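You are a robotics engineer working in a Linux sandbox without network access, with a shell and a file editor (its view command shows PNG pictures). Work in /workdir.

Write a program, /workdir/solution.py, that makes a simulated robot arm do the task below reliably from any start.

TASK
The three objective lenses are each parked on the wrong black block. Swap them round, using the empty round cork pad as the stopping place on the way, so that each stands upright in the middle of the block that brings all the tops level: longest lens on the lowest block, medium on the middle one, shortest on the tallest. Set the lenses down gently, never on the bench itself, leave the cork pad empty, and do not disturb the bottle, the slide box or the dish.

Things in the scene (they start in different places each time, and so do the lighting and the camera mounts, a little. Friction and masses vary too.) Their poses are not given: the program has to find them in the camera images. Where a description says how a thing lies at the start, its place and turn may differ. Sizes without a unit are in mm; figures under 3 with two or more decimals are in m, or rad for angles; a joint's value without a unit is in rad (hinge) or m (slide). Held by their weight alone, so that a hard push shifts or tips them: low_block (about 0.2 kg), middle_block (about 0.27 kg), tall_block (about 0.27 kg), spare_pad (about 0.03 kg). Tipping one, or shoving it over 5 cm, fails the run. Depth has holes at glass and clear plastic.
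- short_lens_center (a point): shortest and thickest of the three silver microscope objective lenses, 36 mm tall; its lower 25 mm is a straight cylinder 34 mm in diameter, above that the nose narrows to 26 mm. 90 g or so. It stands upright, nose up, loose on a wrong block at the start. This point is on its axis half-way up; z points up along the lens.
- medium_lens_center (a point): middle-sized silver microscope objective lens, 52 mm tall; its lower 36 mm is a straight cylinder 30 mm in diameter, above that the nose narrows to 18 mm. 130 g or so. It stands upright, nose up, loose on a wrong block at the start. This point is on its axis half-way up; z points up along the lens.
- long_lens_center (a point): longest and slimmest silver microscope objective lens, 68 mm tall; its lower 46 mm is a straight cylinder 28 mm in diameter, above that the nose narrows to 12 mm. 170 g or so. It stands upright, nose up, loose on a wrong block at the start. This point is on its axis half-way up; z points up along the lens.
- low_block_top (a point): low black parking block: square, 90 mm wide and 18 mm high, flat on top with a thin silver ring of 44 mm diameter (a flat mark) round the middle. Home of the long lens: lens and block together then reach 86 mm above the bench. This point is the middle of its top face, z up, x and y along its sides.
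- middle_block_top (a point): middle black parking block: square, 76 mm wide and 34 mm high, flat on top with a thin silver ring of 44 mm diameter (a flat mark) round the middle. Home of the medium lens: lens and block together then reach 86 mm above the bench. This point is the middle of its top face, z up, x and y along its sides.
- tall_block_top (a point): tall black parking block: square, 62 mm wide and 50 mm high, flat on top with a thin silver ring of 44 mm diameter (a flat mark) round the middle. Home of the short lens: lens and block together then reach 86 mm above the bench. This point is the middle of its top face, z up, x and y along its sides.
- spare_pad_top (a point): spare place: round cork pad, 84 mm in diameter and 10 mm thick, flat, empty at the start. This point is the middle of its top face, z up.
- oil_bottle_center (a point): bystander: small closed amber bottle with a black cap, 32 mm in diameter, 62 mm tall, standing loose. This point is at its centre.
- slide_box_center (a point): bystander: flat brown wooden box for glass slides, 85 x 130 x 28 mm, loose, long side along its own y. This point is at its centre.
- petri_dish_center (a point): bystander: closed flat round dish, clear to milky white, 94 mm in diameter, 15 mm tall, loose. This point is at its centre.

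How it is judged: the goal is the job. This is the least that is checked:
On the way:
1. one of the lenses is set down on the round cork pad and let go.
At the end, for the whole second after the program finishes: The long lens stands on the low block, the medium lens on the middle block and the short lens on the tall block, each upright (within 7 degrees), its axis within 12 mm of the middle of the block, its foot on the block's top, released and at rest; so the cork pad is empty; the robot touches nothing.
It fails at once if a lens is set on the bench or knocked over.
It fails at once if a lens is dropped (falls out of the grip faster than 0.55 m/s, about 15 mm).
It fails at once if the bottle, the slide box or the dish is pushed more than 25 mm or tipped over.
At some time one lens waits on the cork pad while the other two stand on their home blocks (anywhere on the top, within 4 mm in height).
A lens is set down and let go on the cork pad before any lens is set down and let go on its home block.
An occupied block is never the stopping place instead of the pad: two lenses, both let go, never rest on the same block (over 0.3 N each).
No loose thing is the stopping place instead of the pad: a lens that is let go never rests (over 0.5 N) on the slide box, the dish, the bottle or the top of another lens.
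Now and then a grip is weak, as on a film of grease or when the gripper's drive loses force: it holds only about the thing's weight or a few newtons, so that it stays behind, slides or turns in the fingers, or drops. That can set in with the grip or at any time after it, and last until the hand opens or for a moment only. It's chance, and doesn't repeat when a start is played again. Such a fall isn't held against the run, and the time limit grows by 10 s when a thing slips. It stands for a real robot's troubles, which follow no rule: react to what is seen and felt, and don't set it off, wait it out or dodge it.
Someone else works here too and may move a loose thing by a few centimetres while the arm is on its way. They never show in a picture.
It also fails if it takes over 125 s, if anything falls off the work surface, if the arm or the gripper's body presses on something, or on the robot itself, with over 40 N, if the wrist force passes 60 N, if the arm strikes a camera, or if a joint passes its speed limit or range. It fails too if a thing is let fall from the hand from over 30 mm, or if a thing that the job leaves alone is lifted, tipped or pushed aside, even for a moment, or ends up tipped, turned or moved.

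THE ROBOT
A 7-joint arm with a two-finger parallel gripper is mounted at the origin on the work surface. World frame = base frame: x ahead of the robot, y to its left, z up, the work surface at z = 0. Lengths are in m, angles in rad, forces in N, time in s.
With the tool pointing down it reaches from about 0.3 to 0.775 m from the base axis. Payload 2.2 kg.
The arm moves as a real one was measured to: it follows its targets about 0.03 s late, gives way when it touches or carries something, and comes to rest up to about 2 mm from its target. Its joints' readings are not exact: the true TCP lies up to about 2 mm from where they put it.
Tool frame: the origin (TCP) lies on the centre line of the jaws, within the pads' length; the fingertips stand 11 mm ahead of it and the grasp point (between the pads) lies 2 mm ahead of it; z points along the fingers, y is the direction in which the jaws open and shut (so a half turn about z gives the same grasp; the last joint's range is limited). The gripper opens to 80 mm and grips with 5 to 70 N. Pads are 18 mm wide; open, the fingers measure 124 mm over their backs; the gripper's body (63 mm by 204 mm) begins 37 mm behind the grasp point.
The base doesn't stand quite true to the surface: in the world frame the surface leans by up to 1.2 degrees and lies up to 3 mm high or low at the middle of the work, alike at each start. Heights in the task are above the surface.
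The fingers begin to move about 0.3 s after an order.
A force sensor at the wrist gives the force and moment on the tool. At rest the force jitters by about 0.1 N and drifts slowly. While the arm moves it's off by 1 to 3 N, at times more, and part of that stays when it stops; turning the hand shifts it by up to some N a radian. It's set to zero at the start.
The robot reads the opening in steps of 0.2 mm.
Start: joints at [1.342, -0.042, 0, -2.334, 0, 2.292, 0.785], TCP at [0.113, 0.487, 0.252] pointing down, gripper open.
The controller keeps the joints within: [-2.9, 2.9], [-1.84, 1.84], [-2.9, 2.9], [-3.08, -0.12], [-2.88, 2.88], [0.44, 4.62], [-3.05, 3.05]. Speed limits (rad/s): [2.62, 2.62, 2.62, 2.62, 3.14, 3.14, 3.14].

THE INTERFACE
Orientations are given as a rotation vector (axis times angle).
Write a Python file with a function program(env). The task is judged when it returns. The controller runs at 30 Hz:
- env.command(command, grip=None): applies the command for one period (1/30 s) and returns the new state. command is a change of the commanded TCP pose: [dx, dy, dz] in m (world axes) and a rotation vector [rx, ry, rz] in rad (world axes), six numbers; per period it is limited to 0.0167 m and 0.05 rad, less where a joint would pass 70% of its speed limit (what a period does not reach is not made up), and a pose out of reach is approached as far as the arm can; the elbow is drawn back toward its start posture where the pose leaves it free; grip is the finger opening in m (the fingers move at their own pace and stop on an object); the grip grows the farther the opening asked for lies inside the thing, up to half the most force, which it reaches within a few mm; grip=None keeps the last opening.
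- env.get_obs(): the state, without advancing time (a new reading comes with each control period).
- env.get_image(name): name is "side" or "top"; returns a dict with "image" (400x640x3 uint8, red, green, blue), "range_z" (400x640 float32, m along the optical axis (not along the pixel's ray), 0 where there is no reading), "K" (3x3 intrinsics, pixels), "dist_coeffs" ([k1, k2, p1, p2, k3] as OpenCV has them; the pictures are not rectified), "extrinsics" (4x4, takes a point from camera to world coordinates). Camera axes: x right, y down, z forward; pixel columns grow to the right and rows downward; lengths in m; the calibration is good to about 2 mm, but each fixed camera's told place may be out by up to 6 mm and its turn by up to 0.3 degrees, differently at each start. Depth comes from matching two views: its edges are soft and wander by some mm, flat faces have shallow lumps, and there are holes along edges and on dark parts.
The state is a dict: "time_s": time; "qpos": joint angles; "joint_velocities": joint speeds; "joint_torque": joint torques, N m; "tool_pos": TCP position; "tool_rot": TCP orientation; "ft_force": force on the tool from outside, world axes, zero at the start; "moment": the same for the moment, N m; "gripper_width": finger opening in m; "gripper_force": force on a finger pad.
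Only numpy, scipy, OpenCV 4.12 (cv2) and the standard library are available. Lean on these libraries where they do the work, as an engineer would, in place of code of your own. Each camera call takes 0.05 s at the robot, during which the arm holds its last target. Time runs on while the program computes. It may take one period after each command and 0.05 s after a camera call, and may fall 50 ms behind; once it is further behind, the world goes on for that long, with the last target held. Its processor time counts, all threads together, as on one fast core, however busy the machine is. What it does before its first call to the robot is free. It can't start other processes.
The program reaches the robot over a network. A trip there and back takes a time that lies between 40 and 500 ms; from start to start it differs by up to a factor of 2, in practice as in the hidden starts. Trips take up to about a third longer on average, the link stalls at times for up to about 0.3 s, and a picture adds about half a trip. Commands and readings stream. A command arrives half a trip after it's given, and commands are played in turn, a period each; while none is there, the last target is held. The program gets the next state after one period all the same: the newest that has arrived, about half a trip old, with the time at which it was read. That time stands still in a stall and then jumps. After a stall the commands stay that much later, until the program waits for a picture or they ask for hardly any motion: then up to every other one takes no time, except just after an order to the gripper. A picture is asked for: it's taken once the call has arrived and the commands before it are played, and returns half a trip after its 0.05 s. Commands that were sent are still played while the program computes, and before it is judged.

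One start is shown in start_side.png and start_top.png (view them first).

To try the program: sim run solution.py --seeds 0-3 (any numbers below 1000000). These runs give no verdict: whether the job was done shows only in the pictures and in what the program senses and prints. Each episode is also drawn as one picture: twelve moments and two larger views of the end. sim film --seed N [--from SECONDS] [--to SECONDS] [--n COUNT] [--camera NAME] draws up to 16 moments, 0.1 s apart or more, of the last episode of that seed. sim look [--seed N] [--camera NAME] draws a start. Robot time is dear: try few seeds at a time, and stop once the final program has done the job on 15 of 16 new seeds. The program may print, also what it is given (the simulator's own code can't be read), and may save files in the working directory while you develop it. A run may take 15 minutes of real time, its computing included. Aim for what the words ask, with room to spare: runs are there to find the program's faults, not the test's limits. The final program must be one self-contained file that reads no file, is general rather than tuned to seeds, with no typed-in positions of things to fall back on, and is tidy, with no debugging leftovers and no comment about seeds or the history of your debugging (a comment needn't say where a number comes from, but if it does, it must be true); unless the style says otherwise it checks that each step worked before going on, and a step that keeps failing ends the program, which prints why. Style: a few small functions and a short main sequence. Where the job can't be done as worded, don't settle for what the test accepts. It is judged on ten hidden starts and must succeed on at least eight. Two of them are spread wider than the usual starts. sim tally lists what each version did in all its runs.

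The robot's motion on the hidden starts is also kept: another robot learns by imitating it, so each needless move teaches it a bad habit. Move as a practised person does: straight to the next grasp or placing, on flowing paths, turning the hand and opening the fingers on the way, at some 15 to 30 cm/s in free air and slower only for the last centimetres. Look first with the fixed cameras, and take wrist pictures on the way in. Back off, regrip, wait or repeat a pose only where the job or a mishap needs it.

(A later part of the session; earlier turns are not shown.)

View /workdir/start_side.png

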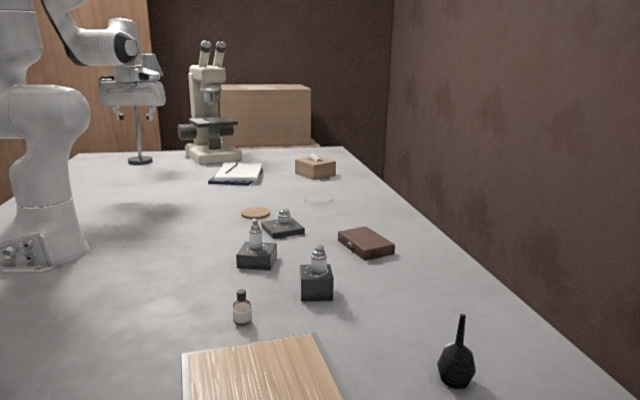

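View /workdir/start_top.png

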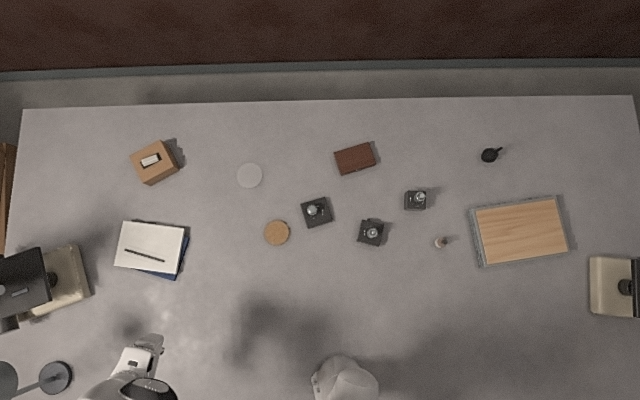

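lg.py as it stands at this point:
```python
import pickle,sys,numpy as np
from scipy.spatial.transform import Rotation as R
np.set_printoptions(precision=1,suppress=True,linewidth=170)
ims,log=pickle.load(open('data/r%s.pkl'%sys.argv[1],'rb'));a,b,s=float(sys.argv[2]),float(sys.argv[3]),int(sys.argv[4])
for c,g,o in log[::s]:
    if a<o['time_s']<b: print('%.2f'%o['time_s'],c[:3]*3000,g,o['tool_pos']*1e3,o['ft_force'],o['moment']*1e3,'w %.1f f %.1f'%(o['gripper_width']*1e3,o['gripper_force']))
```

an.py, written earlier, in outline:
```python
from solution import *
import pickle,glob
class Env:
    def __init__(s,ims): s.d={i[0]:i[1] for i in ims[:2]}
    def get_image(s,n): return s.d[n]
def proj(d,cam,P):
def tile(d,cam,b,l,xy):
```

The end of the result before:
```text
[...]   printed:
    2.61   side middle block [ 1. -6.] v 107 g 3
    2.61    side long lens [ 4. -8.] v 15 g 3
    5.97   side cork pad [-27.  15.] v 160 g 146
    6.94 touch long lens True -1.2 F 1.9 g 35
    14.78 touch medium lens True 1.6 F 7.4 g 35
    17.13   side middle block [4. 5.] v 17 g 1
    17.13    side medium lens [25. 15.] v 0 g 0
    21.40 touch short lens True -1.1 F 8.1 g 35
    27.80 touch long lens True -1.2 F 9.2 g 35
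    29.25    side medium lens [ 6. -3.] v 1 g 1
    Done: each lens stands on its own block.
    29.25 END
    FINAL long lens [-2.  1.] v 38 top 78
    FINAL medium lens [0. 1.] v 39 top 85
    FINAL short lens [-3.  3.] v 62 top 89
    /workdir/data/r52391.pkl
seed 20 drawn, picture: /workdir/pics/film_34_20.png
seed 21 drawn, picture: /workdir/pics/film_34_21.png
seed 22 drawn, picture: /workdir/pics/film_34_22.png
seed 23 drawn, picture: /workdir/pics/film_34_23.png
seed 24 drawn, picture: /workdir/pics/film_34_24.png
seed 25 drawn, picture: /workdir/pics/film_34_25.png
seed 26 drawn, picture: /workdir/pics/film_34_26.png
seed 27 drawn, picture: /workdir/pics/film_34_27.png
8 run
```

```bash
cd /workdir; cat > gf.py <<'E'
import pickle,glob,numpy as np
for f in sorted(glob.glob('data/r*')):
    ims,log=pickle.load(open(f,'rb'));g=.08;seg=[]
    for c,gg,o in log:
        g=gg or g
        if g<.03:
            if o['gripper_width']<g+.008: seg.append(o)
        elif seg:
            F=np.array([s['gripper_force'] for s in seg])
            if len(F)<4 or F[3:].min()<33 :
                i=3+np.argmax(F[3:]<33);print(f,'%.1f'%seg[i]['time_s'],len(seg),' '.join('%.0f/%.1f'%(s['gripper_force'],s['gripper_width']*1e3) for s in seg[max(i-3,0):i+22]))
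            seg=[]
E
python3 gf.py; python3 lg.py 33010 0 16.5 5 | cut -c1-70
```

View /workdir/pics/film_34_22.png

```text
data/r22698.pkl 12.6 25 35/33.3 35/33.3 35/33.3 20/33.5 9/33.7 8/33.7 7/33.7 7/33.7 7/33.7 7/33.7 7/33.5 7/33.3 7/32.9 0/30.0 14/29.6 5/29.4 13/29.4 7/29.6
data/r33010.pkl 19.5 30 35/27.3 35/27.3 35/27.3 11/27.7 6/27.7 5/27.7 5/27.7 5/27.7 5/27.7 5/27.7 5/27.7 5/27.7 5/27.7 5/27.7 5/27.7 5/27.7 5/27.7 5/27.7 5/27.7 5/27.7 5/27.7 5/27.7 5/27.7 5/27.7 5/27.7
data/r3749.pkl 19.2 26 35/33.3 35/33.3 35/33.3 15/33.5 5/33.7 5/33.7 4/33.7 4/33.7 4/33.7 4/33.7 4/33.7 4/33.7 4/33.7 4/33.7 4/33.7 4/33.7 4/33.7 4/33.7 4/33.7 4/33.7 4/33.7 4/33.9 4/33.9
data/r76603.pkl 11.8 26 35/33.3 35/33.3 35/33.3 20/33.5 7/33.7 5/33.7 5/33.7 5/33.7 5/33.7 5/33.7 5/33.7 5/33.7 5/33.7 5/33.7 5/33.7 5/33.7 5/33.7 5/33.7 5/33.7 5/33.7 5/33.7 5/33.7 5/33.7
data/r76603.pkl 13.7 26 35/33.3 35/33.3 35/33.3 20/33.5 6/33.7 4/33.9 3/33.9 3/33.9 3/33.9 3/33.9 3/33.9 3/33.9 3/33.9 3/33.9 3/33.9 3/33.9 3/33.9 3/33.9 3/33.9 3/33.9 3/33.9 3/33.9 3/33.9
0.51 [ 0.1 -0.2  0. ] 0.066 [113.2 486.3 251.9] [-0.1 -0.  -0.1] [  9.
0.68 [  5.9 -10.4   0.1] 0.066 [113.4 486.1 251.8] [-0.6  0.7  0.2] [6
0.84 [ 13.4 -23.5  -0. ] 0.066 [122.5 472.2 251.1] [-1.5  1.5 -0.3] [2
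1.01 [ 13.8 -24.3  -0.7] 0.066 [146.6 432.1 252.7] [-1.   0.7 -0.4] [ 
1.18 [ 13.8 -24.3  -1.4] 0.066 [169.  390.4 251.8] [-0.  -0.1 -0.2] [1
1.34 [ 13.8 -24.2  -2. ] 0.066 [192.1 350.5 248.9] [-0.8  0.9 -0.9] [2
1.51 [ 13.8 -24.2  -2.6] 0.066 [215.  309.5 246. ] [-0.4  0.5  0.7] [ 
1.68 [ 13.8 -24.1  -3.3] 0.066 [237.7 269.2 241.5] [-0.2  0.4  0.7] [2
1.84 [ 13.7 -24.1  -3.9] 0.066 [260.5 228.8 236.2] [-0.9 -0.8  2.1] [2
2.01 [ 13.7 -24.   -4.4] 0.066 [283.1 188.6 229.8] [ 0.7 -0.3  2. ] [3
2.17 [ 13.6 -23.9  -5. ] 0.066 [305.  148.3 223.5] [1.1 1.2 0.4] [24.4
2.34 [ 13.6 -23.8  -5.6] 0.066 [326.7 108.3 214.1] [0.3 0.2 0.7] [28.3
2.51 [ 13.5 -23.7  -6.2] 0.066 [349.5  68.9 205. ] [-1.2  0.2  0.3] [ 
2.67 [ 13.4 -23.6  -6.8] 0.066 [371.9  29.  194.7] [-0.1 -0.4  0.5] [ 
2.84 [ 13.4 -23.5  -7.4] 0.066 [394.1 -10.1 183.4] [ 0.8 -0.8 -0.1] [ 
3.01 [ 13.3 -23.3  -7.9] 0.066 [416.2 -49.1 171.3] [-0.8 -0.3 -0.3] [ 
3.17 [ 11.8 -20.8  -7.6] 0.066 [438.2 -87.6 158.1] [-0.8  0.4  0.7] [ 
3.34 [ 3.6 -6.3 -2.4] 0.066 [ 458.2 -123.3  144.8] [ 0.3 -1.1 -0.5] [-
3.81 [ 0.  -0.  -0.1] None [ 467.1 -133.2  140.3] [-0.4  0.3  0.1] [ 3
3.98 [ 0.1 -0.5 -5.7] None [ 467.  -132.8  139.9] [-0.2  0.5 -0.1] [ 4
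4.14 [  0.1  -0.3 -11.9] None [ 466.  -133.7  134. ] [-0.3 -0.5  1.8] 
4.31 [  0.    0.  -11.9] None [ 465.3 -134.   111.8] [-0.5  0.4  0.6] 
4.47 [ 0.   0.  -7.1] 0.023 [ 465.4 -133.7   91.7] [ 0.1  0.4 -0.2] [ 
4.64 [ 0.   0.  -0.5] 0.023 [ 465.7 -134.3   78.9] [-0.6  0.1 -0.7] [ 
4.81 [0. 0. 0.] 0.023 [ 466.7 -134.    77.9] [-0.1  0.2  0.3] [ 18.6 -
4.97 [0. 0. 0.] 0.023 [ 466.8 -134.3   78. ] [-0.3  0.2  0.4] [ 19.2 -
5.14 [0. 0. 0.] 0.023 [ 466.8 -134.2   77.9] [-0.3  0.3  0.5] [ 35.8 -
5.31 [0.  0.  0.5] None [ 466.8 -134.2   78. ] [-0.3  0.4  0.6] [52.  
5.47 [0.  0.  8.6] None [ 467.  -134.3   78.4] [-0.2  0.1 -2.1] [29.2 
5.64 [ 0.1  0.9 14.4] None [ 468.5 -134.5   89.7] [-0.6  0.3 -2. ] [ 2
5.81 [ 2.  15.9  6.8] None [ 468.9 -132.3  117.2] [-0.5 -1.7 -0.5] [-7
5.97 [ 3.4 27.5  0.2] None [ 470.4 -110.1  130.2] [-0.2 -2.8  0.6] [-2
6.14 [ 3.5 27.7 -1. ] None [476.4 -58.  128.3] [-1.1  1.6 -1.6] [126.2
6.31 [ 3.5 27.7 -2.1] None [480.3 -13.9 127.9] [-0.7 -0.5 -1.5] [-40.8
6.47 [ 3.4 27.6 -3.1] None [485.7  32.4 124.6] [-0.5 -0.6 -0.4] [  6.7
6.64 [ 3.4 27.4 -4.1] None [491.3  78.3 119. ] [-0.5 -1.1 -1.7] [ -2.5
6.81 [ 3.4 27.3 -5.1] None [497.  123.5 112.5] [-0.5  0.3 -1.4] [-15. 
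6.97 [ 3.4 27.1 -6. ] None [502.5 169.  103.5] [-0.2  0.2 -0.5] [-16.5
7.14 [ 3.4 26.9 -7. ] None [508.  213.8  93.6] [-0.2 -0.3 -2. ] [-29.3
7.31 [ 3.3 26.5 -7.9] None [513.4 258.3  81.9] [ 0.3 -0.  -0.9] [-26.6
7.47 [ 2.1 16.8 -5.4] None [518.7 302.   68.7] [-0.6  0.6 -1.1] [ 25.9
7.64 [ 0.2  1.6 -0.5] None [522.5 333.1  57.9] [ 0.2  2.5 -2.4] [256. 
7.97 [ 0.5  0.  -6. ] None [525.8 333.6  57.7] [-0.2  0.3 -1. ] [17.8 
8.13 [ 0.1  0.  -3.5] None [524.6 332.8  52.4] [-0.1 -0.2 -0.3] [-23.5
8.30 [ 0.   0.  -3.5] None [525.3 332.9  42.2] [ 0.6  0.4 -1.7] [21.6 
8.47 [ 0.   0.  -2.5] None [525.3 333.1  38.9] [ 0.   0.  -0.8] [25.9 
8.63 [ 0.   0.  -1.7] None [525.3 333.   33.4] [-0.5  0.1 -1.3] [ 13.6
8.80 [ 0.   0.  -1.8] None [525.8 333.4  32.4] [-0.6 -0.2  2.6] [-75.2
8.97 [0. 0. 0.] 0.066 [525.9 333.4  32.2] [-1.7 -1.1  5.9] [-260.4  35
9.13 [0. 0. 0.] 0.066 [525.9 333.5  32.2] [-2.5 -1.4  7.8] [-392.3  56
9.30 [0.  0.  0.1] 0.066 [525.5 333.3  30.2] [-0.2 -0.  -0.1] [10.5  4
9.47 [0.  0.  6.4] 0.066 [526.1 333.5  29.3] [-0.1  0.4  0.1] [21.6  0
9.63 [ 0.   0.  14.5] 0.066 [527.9 334.7  37.3] [-0.4  0.3 -1.5] [ 31.
9.80 [ 1.4 -2.3 14. ] 0.066 [528.4 334.9  63.9] [-0.1  0.2 -0.1] [ 23.
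9.97 [ 10.4 -16.9   7.8] 0.066 [529.7 331.3  88.5] [-1.1  1.3  0.4] [1
10.13 [ 14.6 -23.6   3.5] 0.066 [545.6 304.5 101.1] [-0.2  3.1 -0.2] [
10.30 [ 14.7 -23.7   1.5] 0.066 [571.3 259.4 106.1] [0.5 0.4 0.1] [  4
10.47 [ 14.7 -23.8  -0.1] 0.066 [593.9 222.2 110.1] [-1.1  1.   1.2] [
10.63 [ 14.7 -23.7  -1.7] 0.066 [618.3 181.9 109. ] [-0.2  0.6  1.2] [
10.80 [ 14.6 -23.6  -3.2] 0.066 [642.4 142.3 106.4] [-1.1  1.2  2. ] [
10.96 [ 13.5 -21.9  -4.3] 0.066 [665.  105.4 101.3] [0.2 0.8 0.6] [98.
11.13 [ 5.  -8.2 -1.9] 0.066 [688.7  66.4  93.2] [ 0.4 -0.7 -0.4] [-71
11.30 [ 0.  -0.1 -0. ] 0.066 [699.2  50.9  88.8] [ 0.4 -1.1 -0.4] [-12
11.62 [ 0.1  0.1 -4. ] None [699.4  54.7  89.6] [ 0.  -0.1  0.6] [ 24.
11.79 [  0.1   0.1 -11.4] None [698.   54.8  84.9] [-0.8  0.4  2. ] [2
11.96 [  0.    0.  -11.7] None [697.6  54.7  65.4] [0.2 1.  0.8] [19.9
12.12 [ 0.   0.  -5.8] 0.027000000000000003 [697.8  54.6  44.4] [-0.5 
12.29 [ 0.   0.  -0.2] 0.027000000000000003 [698.3  54.7  34.4] [-0.5 
12.46 [0. 0. 0.] 0.027000000000000003 [699.3  54.7  34.9] [-0.1  0.   
12.62 [0. 0. 0.] 0.027000000000000003 [699.3  54.8  34.8] [-0.   0.1  
12.79 [0. 0. 0.] None [699.3  54.6  34.8] [0.1 0.1 0.4] [-16.9   9.4  
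12.96 [0.  0.  4.4] None [699.3  54.6  34.8] [-0.1  0.1 -0.1] [-14.3 -
13.12 [-0.  -0.  13.7] None [700.5  54.8  39.1] [-0.1  0.2 -3. ] [ 41.
13.29 [-6.2 -5.  12.4] None [701.2  54.8  63.2] [ 0.5  0.6 -1.1] [ 79.
13.46 [-19.4 -15.8   6.2] None [692.2  48.3  86.5] [1.7 2.2 0.6] [ 227
13.62 [-21.4 -17.5   3.9] None [661.3  20.1  95.2] [ 0.4  0.3 -1.6] [ 
13.79 [-21.6 -17.6   2.2] None [623.7 -10.4 102.3] [ 0.1 -0.2 -0. ] [ 
13.96 [-21.6 -17.6   0.5] None [587.7 -38.6 105.7] [ 0.5  0.4 -1.2] [ 
14.12 [-21.6 -17.6  -1.3] None [551.1 -68.9 106.5] [-0.1  0.7 -0.5] [ 
14.29 [-20.4 -16.6  -3.4] None [514.7 -97.9 104.5] [1.5 1.8 0.5] [ 65.
14.46 [-8.3 -6.7 -1.8] None [ 480.2 -125.8   98.9] [-0.6 -0.3 -0.4] [-
14.62 [-0.1 -0.1 -0. ] None [ 464.1 -138.2   95.4] [-1.2 -0.7 -1.3] [-
14.95 [-0.1 -0.  -5.8] None [ 464.8 -136.1   95.3] [0.1 0.4 0.1] [ 23.
15.12 [-0.  -0.  -3.5] None [ 463.7 -136.    85.7] [ 0.1  0.4 -1.4] [ 
15.28 [-0.  -0.  -3.4] None [ 463.6 -135.9   78.9] [ 0.1  0.5 -0.7] [ 
15.45 [-0. -0. -2.] None [ 463.6 -135.9   74.8] [ 0.2 -0.1 -0.4] [ 33.
15.62 [-0.  -0.  -1.8] None [ 463.7 -135.8   70.2] [-0.2 -0.1 -1. ] [ 
15.78 [-0.  -0.  -1.8] None [ 463.8 -135.7   68.2] [-0.2  0.3 -0.3] [ 
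15.95 [0. 0. 0.] 0.066 [ 464.3 -135.8   67.6] [-1.8  0.8  5.2] [135.4 
16.12 [0. 0. 0.] 0.066 [ 464.3 -135.9   67.6] [-2.   1.1  5.8] [154.2 
16.28 [0. 0. 0.] 0.066 [ 464.  -135.8   66.7] [-0.3  0.4  0.2] [ 29.1 
16.45 [0.  0.  4.4] 0.066 [ 464.2 -135.9   65.4] [-0.2  0.5 -0.1] [ 40
```

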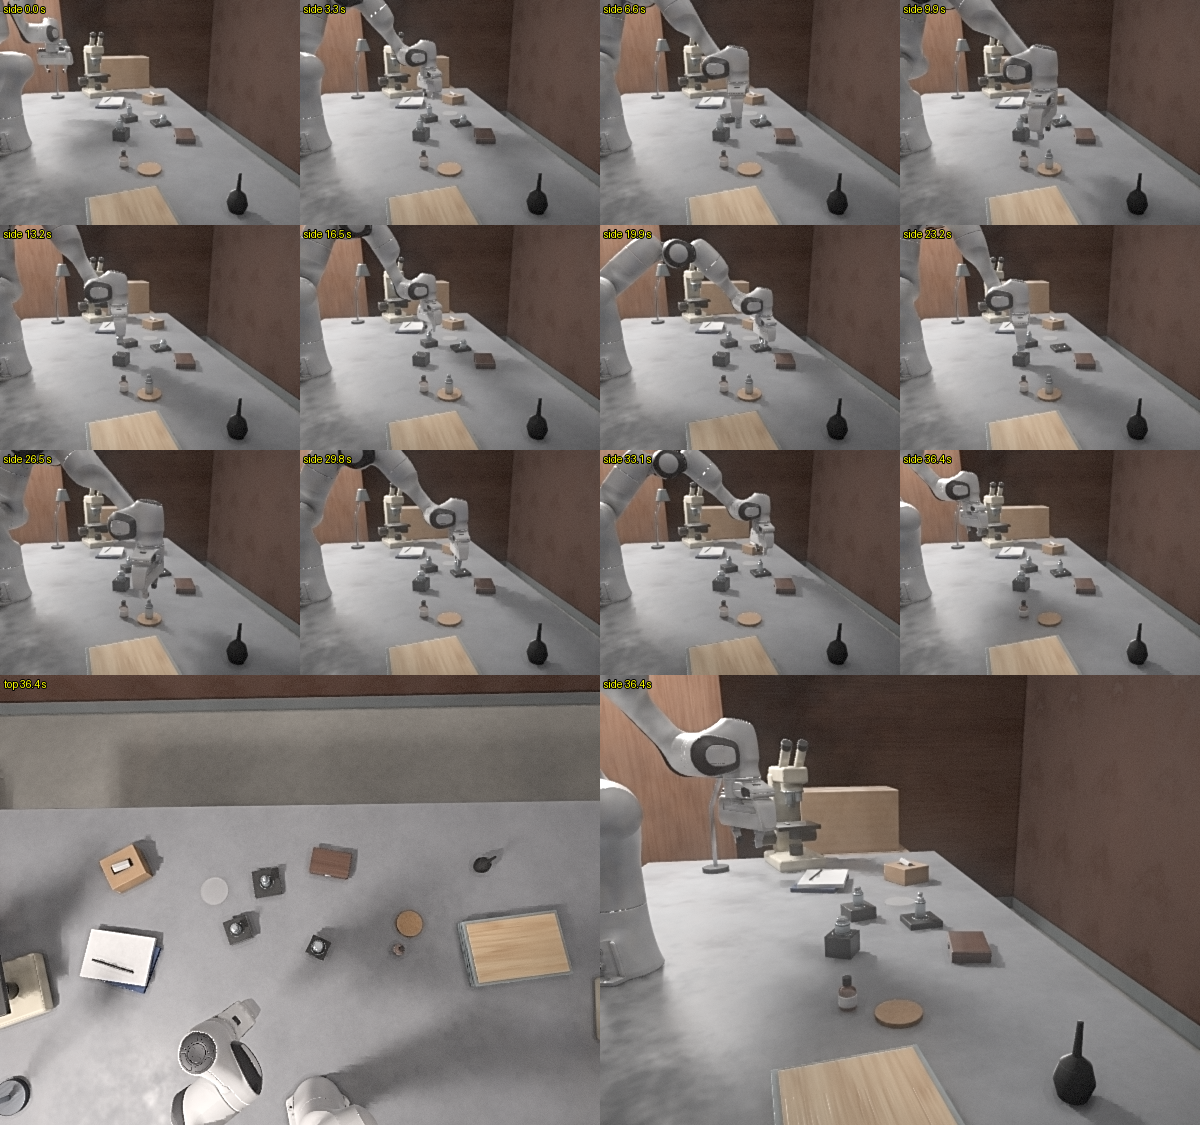

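```bash
cd /workdir; mkdir -p looks; cat > grab3.py <<'E'
import pickle
def program(env):
    ims=[(n,env.get_image(n)) for n in ("top","side")]
    pickle.dump((env.get_obs(),ims),open("/workdir/looks/%d.pkl"%(int(ims[0][1]["extrinsics"][0][3]*1e7)%100000),"wb"))
E
sim run grab3.py --seeds 100-115 | tail -1; cat > an7.py <<'E'
from an import *
T=[]
for f in sorted(glob.glob('looks/*'))+sorted(glob.glob('data/r*')):
    a,b=pickle.load(open(f,'rb'));ims=b if 'looks' in f else a;sc=Scene(Env(ims))
    v=[fit_stand(sc.top,s,s.xy,[s.yaw],overhead=.075).votes/s.width**2/1000 for s in sc.stands]
    ex=''
    if 'looks' not in f:
        sc.top.look(ims[3][1]);s=min(sc.stands,key=lambda s:np.hypot(*(s.xy-ims[3][2]['tool_pos'][:2])));ft=fit_stand(sc.top,s,s.xy,[s.yaw]);ex=('hover top',s.xy*1e3,int(ft.votes),(ft.xy-s.xy)*1e3)
    print(f,np.array(v),np.array(list(sc.side_votes.values())).round(),[l.stand.name[0] for l in sc.lenses],*ex)
    r=sc.relief()[430:700,200:600][::-1,::-1];T.append(cv2.applyColorMap(np.clip(r/.11*255,0,255).astype('u1'),cv2.COLORMAP_TURBO))
cv2.imwrite('a.png',np.vstack([np.hstack(T[i:i+4]) for i in range(0,24,4)]))
E
python3 an7.py
```

View /workdir/a.png

```text
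16 run
looks/10450.pkl [74.1 76.1 75.2 53.9] [625. 124. 155. 158.] ['m', 't', 'l']
looks/1173.pkl [74.2 78.1 72.3 38.1] [164. 253.  80. 368.] ['m', 't', 'l']
looks/21730.pkl [72.5 73.2 63.4 52.3] [391. 121. 318. 429.] ['m', 't', 'l']
looks/23747.pkl [69.5 82.  75.  54.4] [260. 104. 174. 498.] ['m', 't', 'l']
looks/28876.pkl [70.5 70.7 73.  50.4] [540. 194.  91. 483.] ['m', 't', 'l']
looks/31565.pkl [68.8 71.1 79.  53.3] [176. 260. 161. 392.] ['m', 't', 'l']
looks/35344.pkl [71.3 72.1 76.1 36.9] [214. 315. 207. 135.] ['m', 't', 'l']
looks/52401.pkl [72.2 66.4 69.1 49.7] [440. 498. 157. 126.] ['m', 't', 'l']
looks/55054.pkl [69.5 80.  77.  49.4] [225. 291. 475. 147.] ['m', 't', 'l']
looks/55510.pkl [67.9 71.2 66.6 46.3] [260. 287.  62. 654.] ['m', 't', 'l']
looks/64613.pkl [74.3 72.5 75.2 50.1] [196. 136. 166. 339.] ['m', 't', 'l']
looks/70921.pkl [69.7 67.9 80.6 50.9] [226. 444. 170. 291.] ['m', 't', 'l']
looks/8711.pkl [75.5 73.7 69.7 52.3] [564. 262. 120. 127.] ['m', 't', 'l']
looks/94355.pkl [74.8 69.8 76.3 42.5] [280. 361. 190.  26.] ['m', 't', 'l']
looks/96859.pkl [73.3 74.2 68.4 54.2] [336. 145. 225.  63.] ['m', 't', 'l']
looks/97348.pkl [69.3 71.7 67.2 47.9] [533. 105. 111. 264.] ['m', 't', 'l']
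data/r22698.pkl [70.9 75.3 66.4 44.1] [359. 154. 106. 634.] ['m', 't', 'l'] hover top [659.4 186.9] 0 [ 3. -7.]
data/r33010.pkl [66.4 73.8 75.4 51.8] [309. 413. 222. 124.] ['m', 't', 'l'] hover top [ 460.7 -136.5] 1 [23. 38.]
data/r3749.pkl [70.7 77.  71.2 48.5] [222. 174. 113. 703.] ['m', 't', 'l'] hover top [511.9 245.6] 12 [4. 1.]
data/r52391.pkl [72.1 77.8 65.2 41.5] [294.  94. 227. 196.] ['m', 't', 'l'] hover top [497.2 353. ] 128 [ 0. -1.]
data/r76603.pkl [77.6 70.  76.  55.9] [265. 567. 112. 100.] ['m', 't', 'l'] hover top [657.4 154.8] 2 [-25. -33.]
data/r78240.pkl [69.5 73.3 66.4 51.3] [845. 126. 121. 309.] ['m', 't', 'l'] hover top [441.4 355.8] 105 [0. 2.]
data/r80516.pkl [71.4 71.6 73.5 39. ] [462. 489.  94. 207.] ['m', 't', 'l'] hover top [630.4 231.2] 0 [-9.  0.]
data/r81263.pkl [62.5 72.7 77.2 45. ] [927. 207. 173. 130.] ['m', 't', 'l'] hover top [588.8  16.3] 0 [-42. -44.]
```

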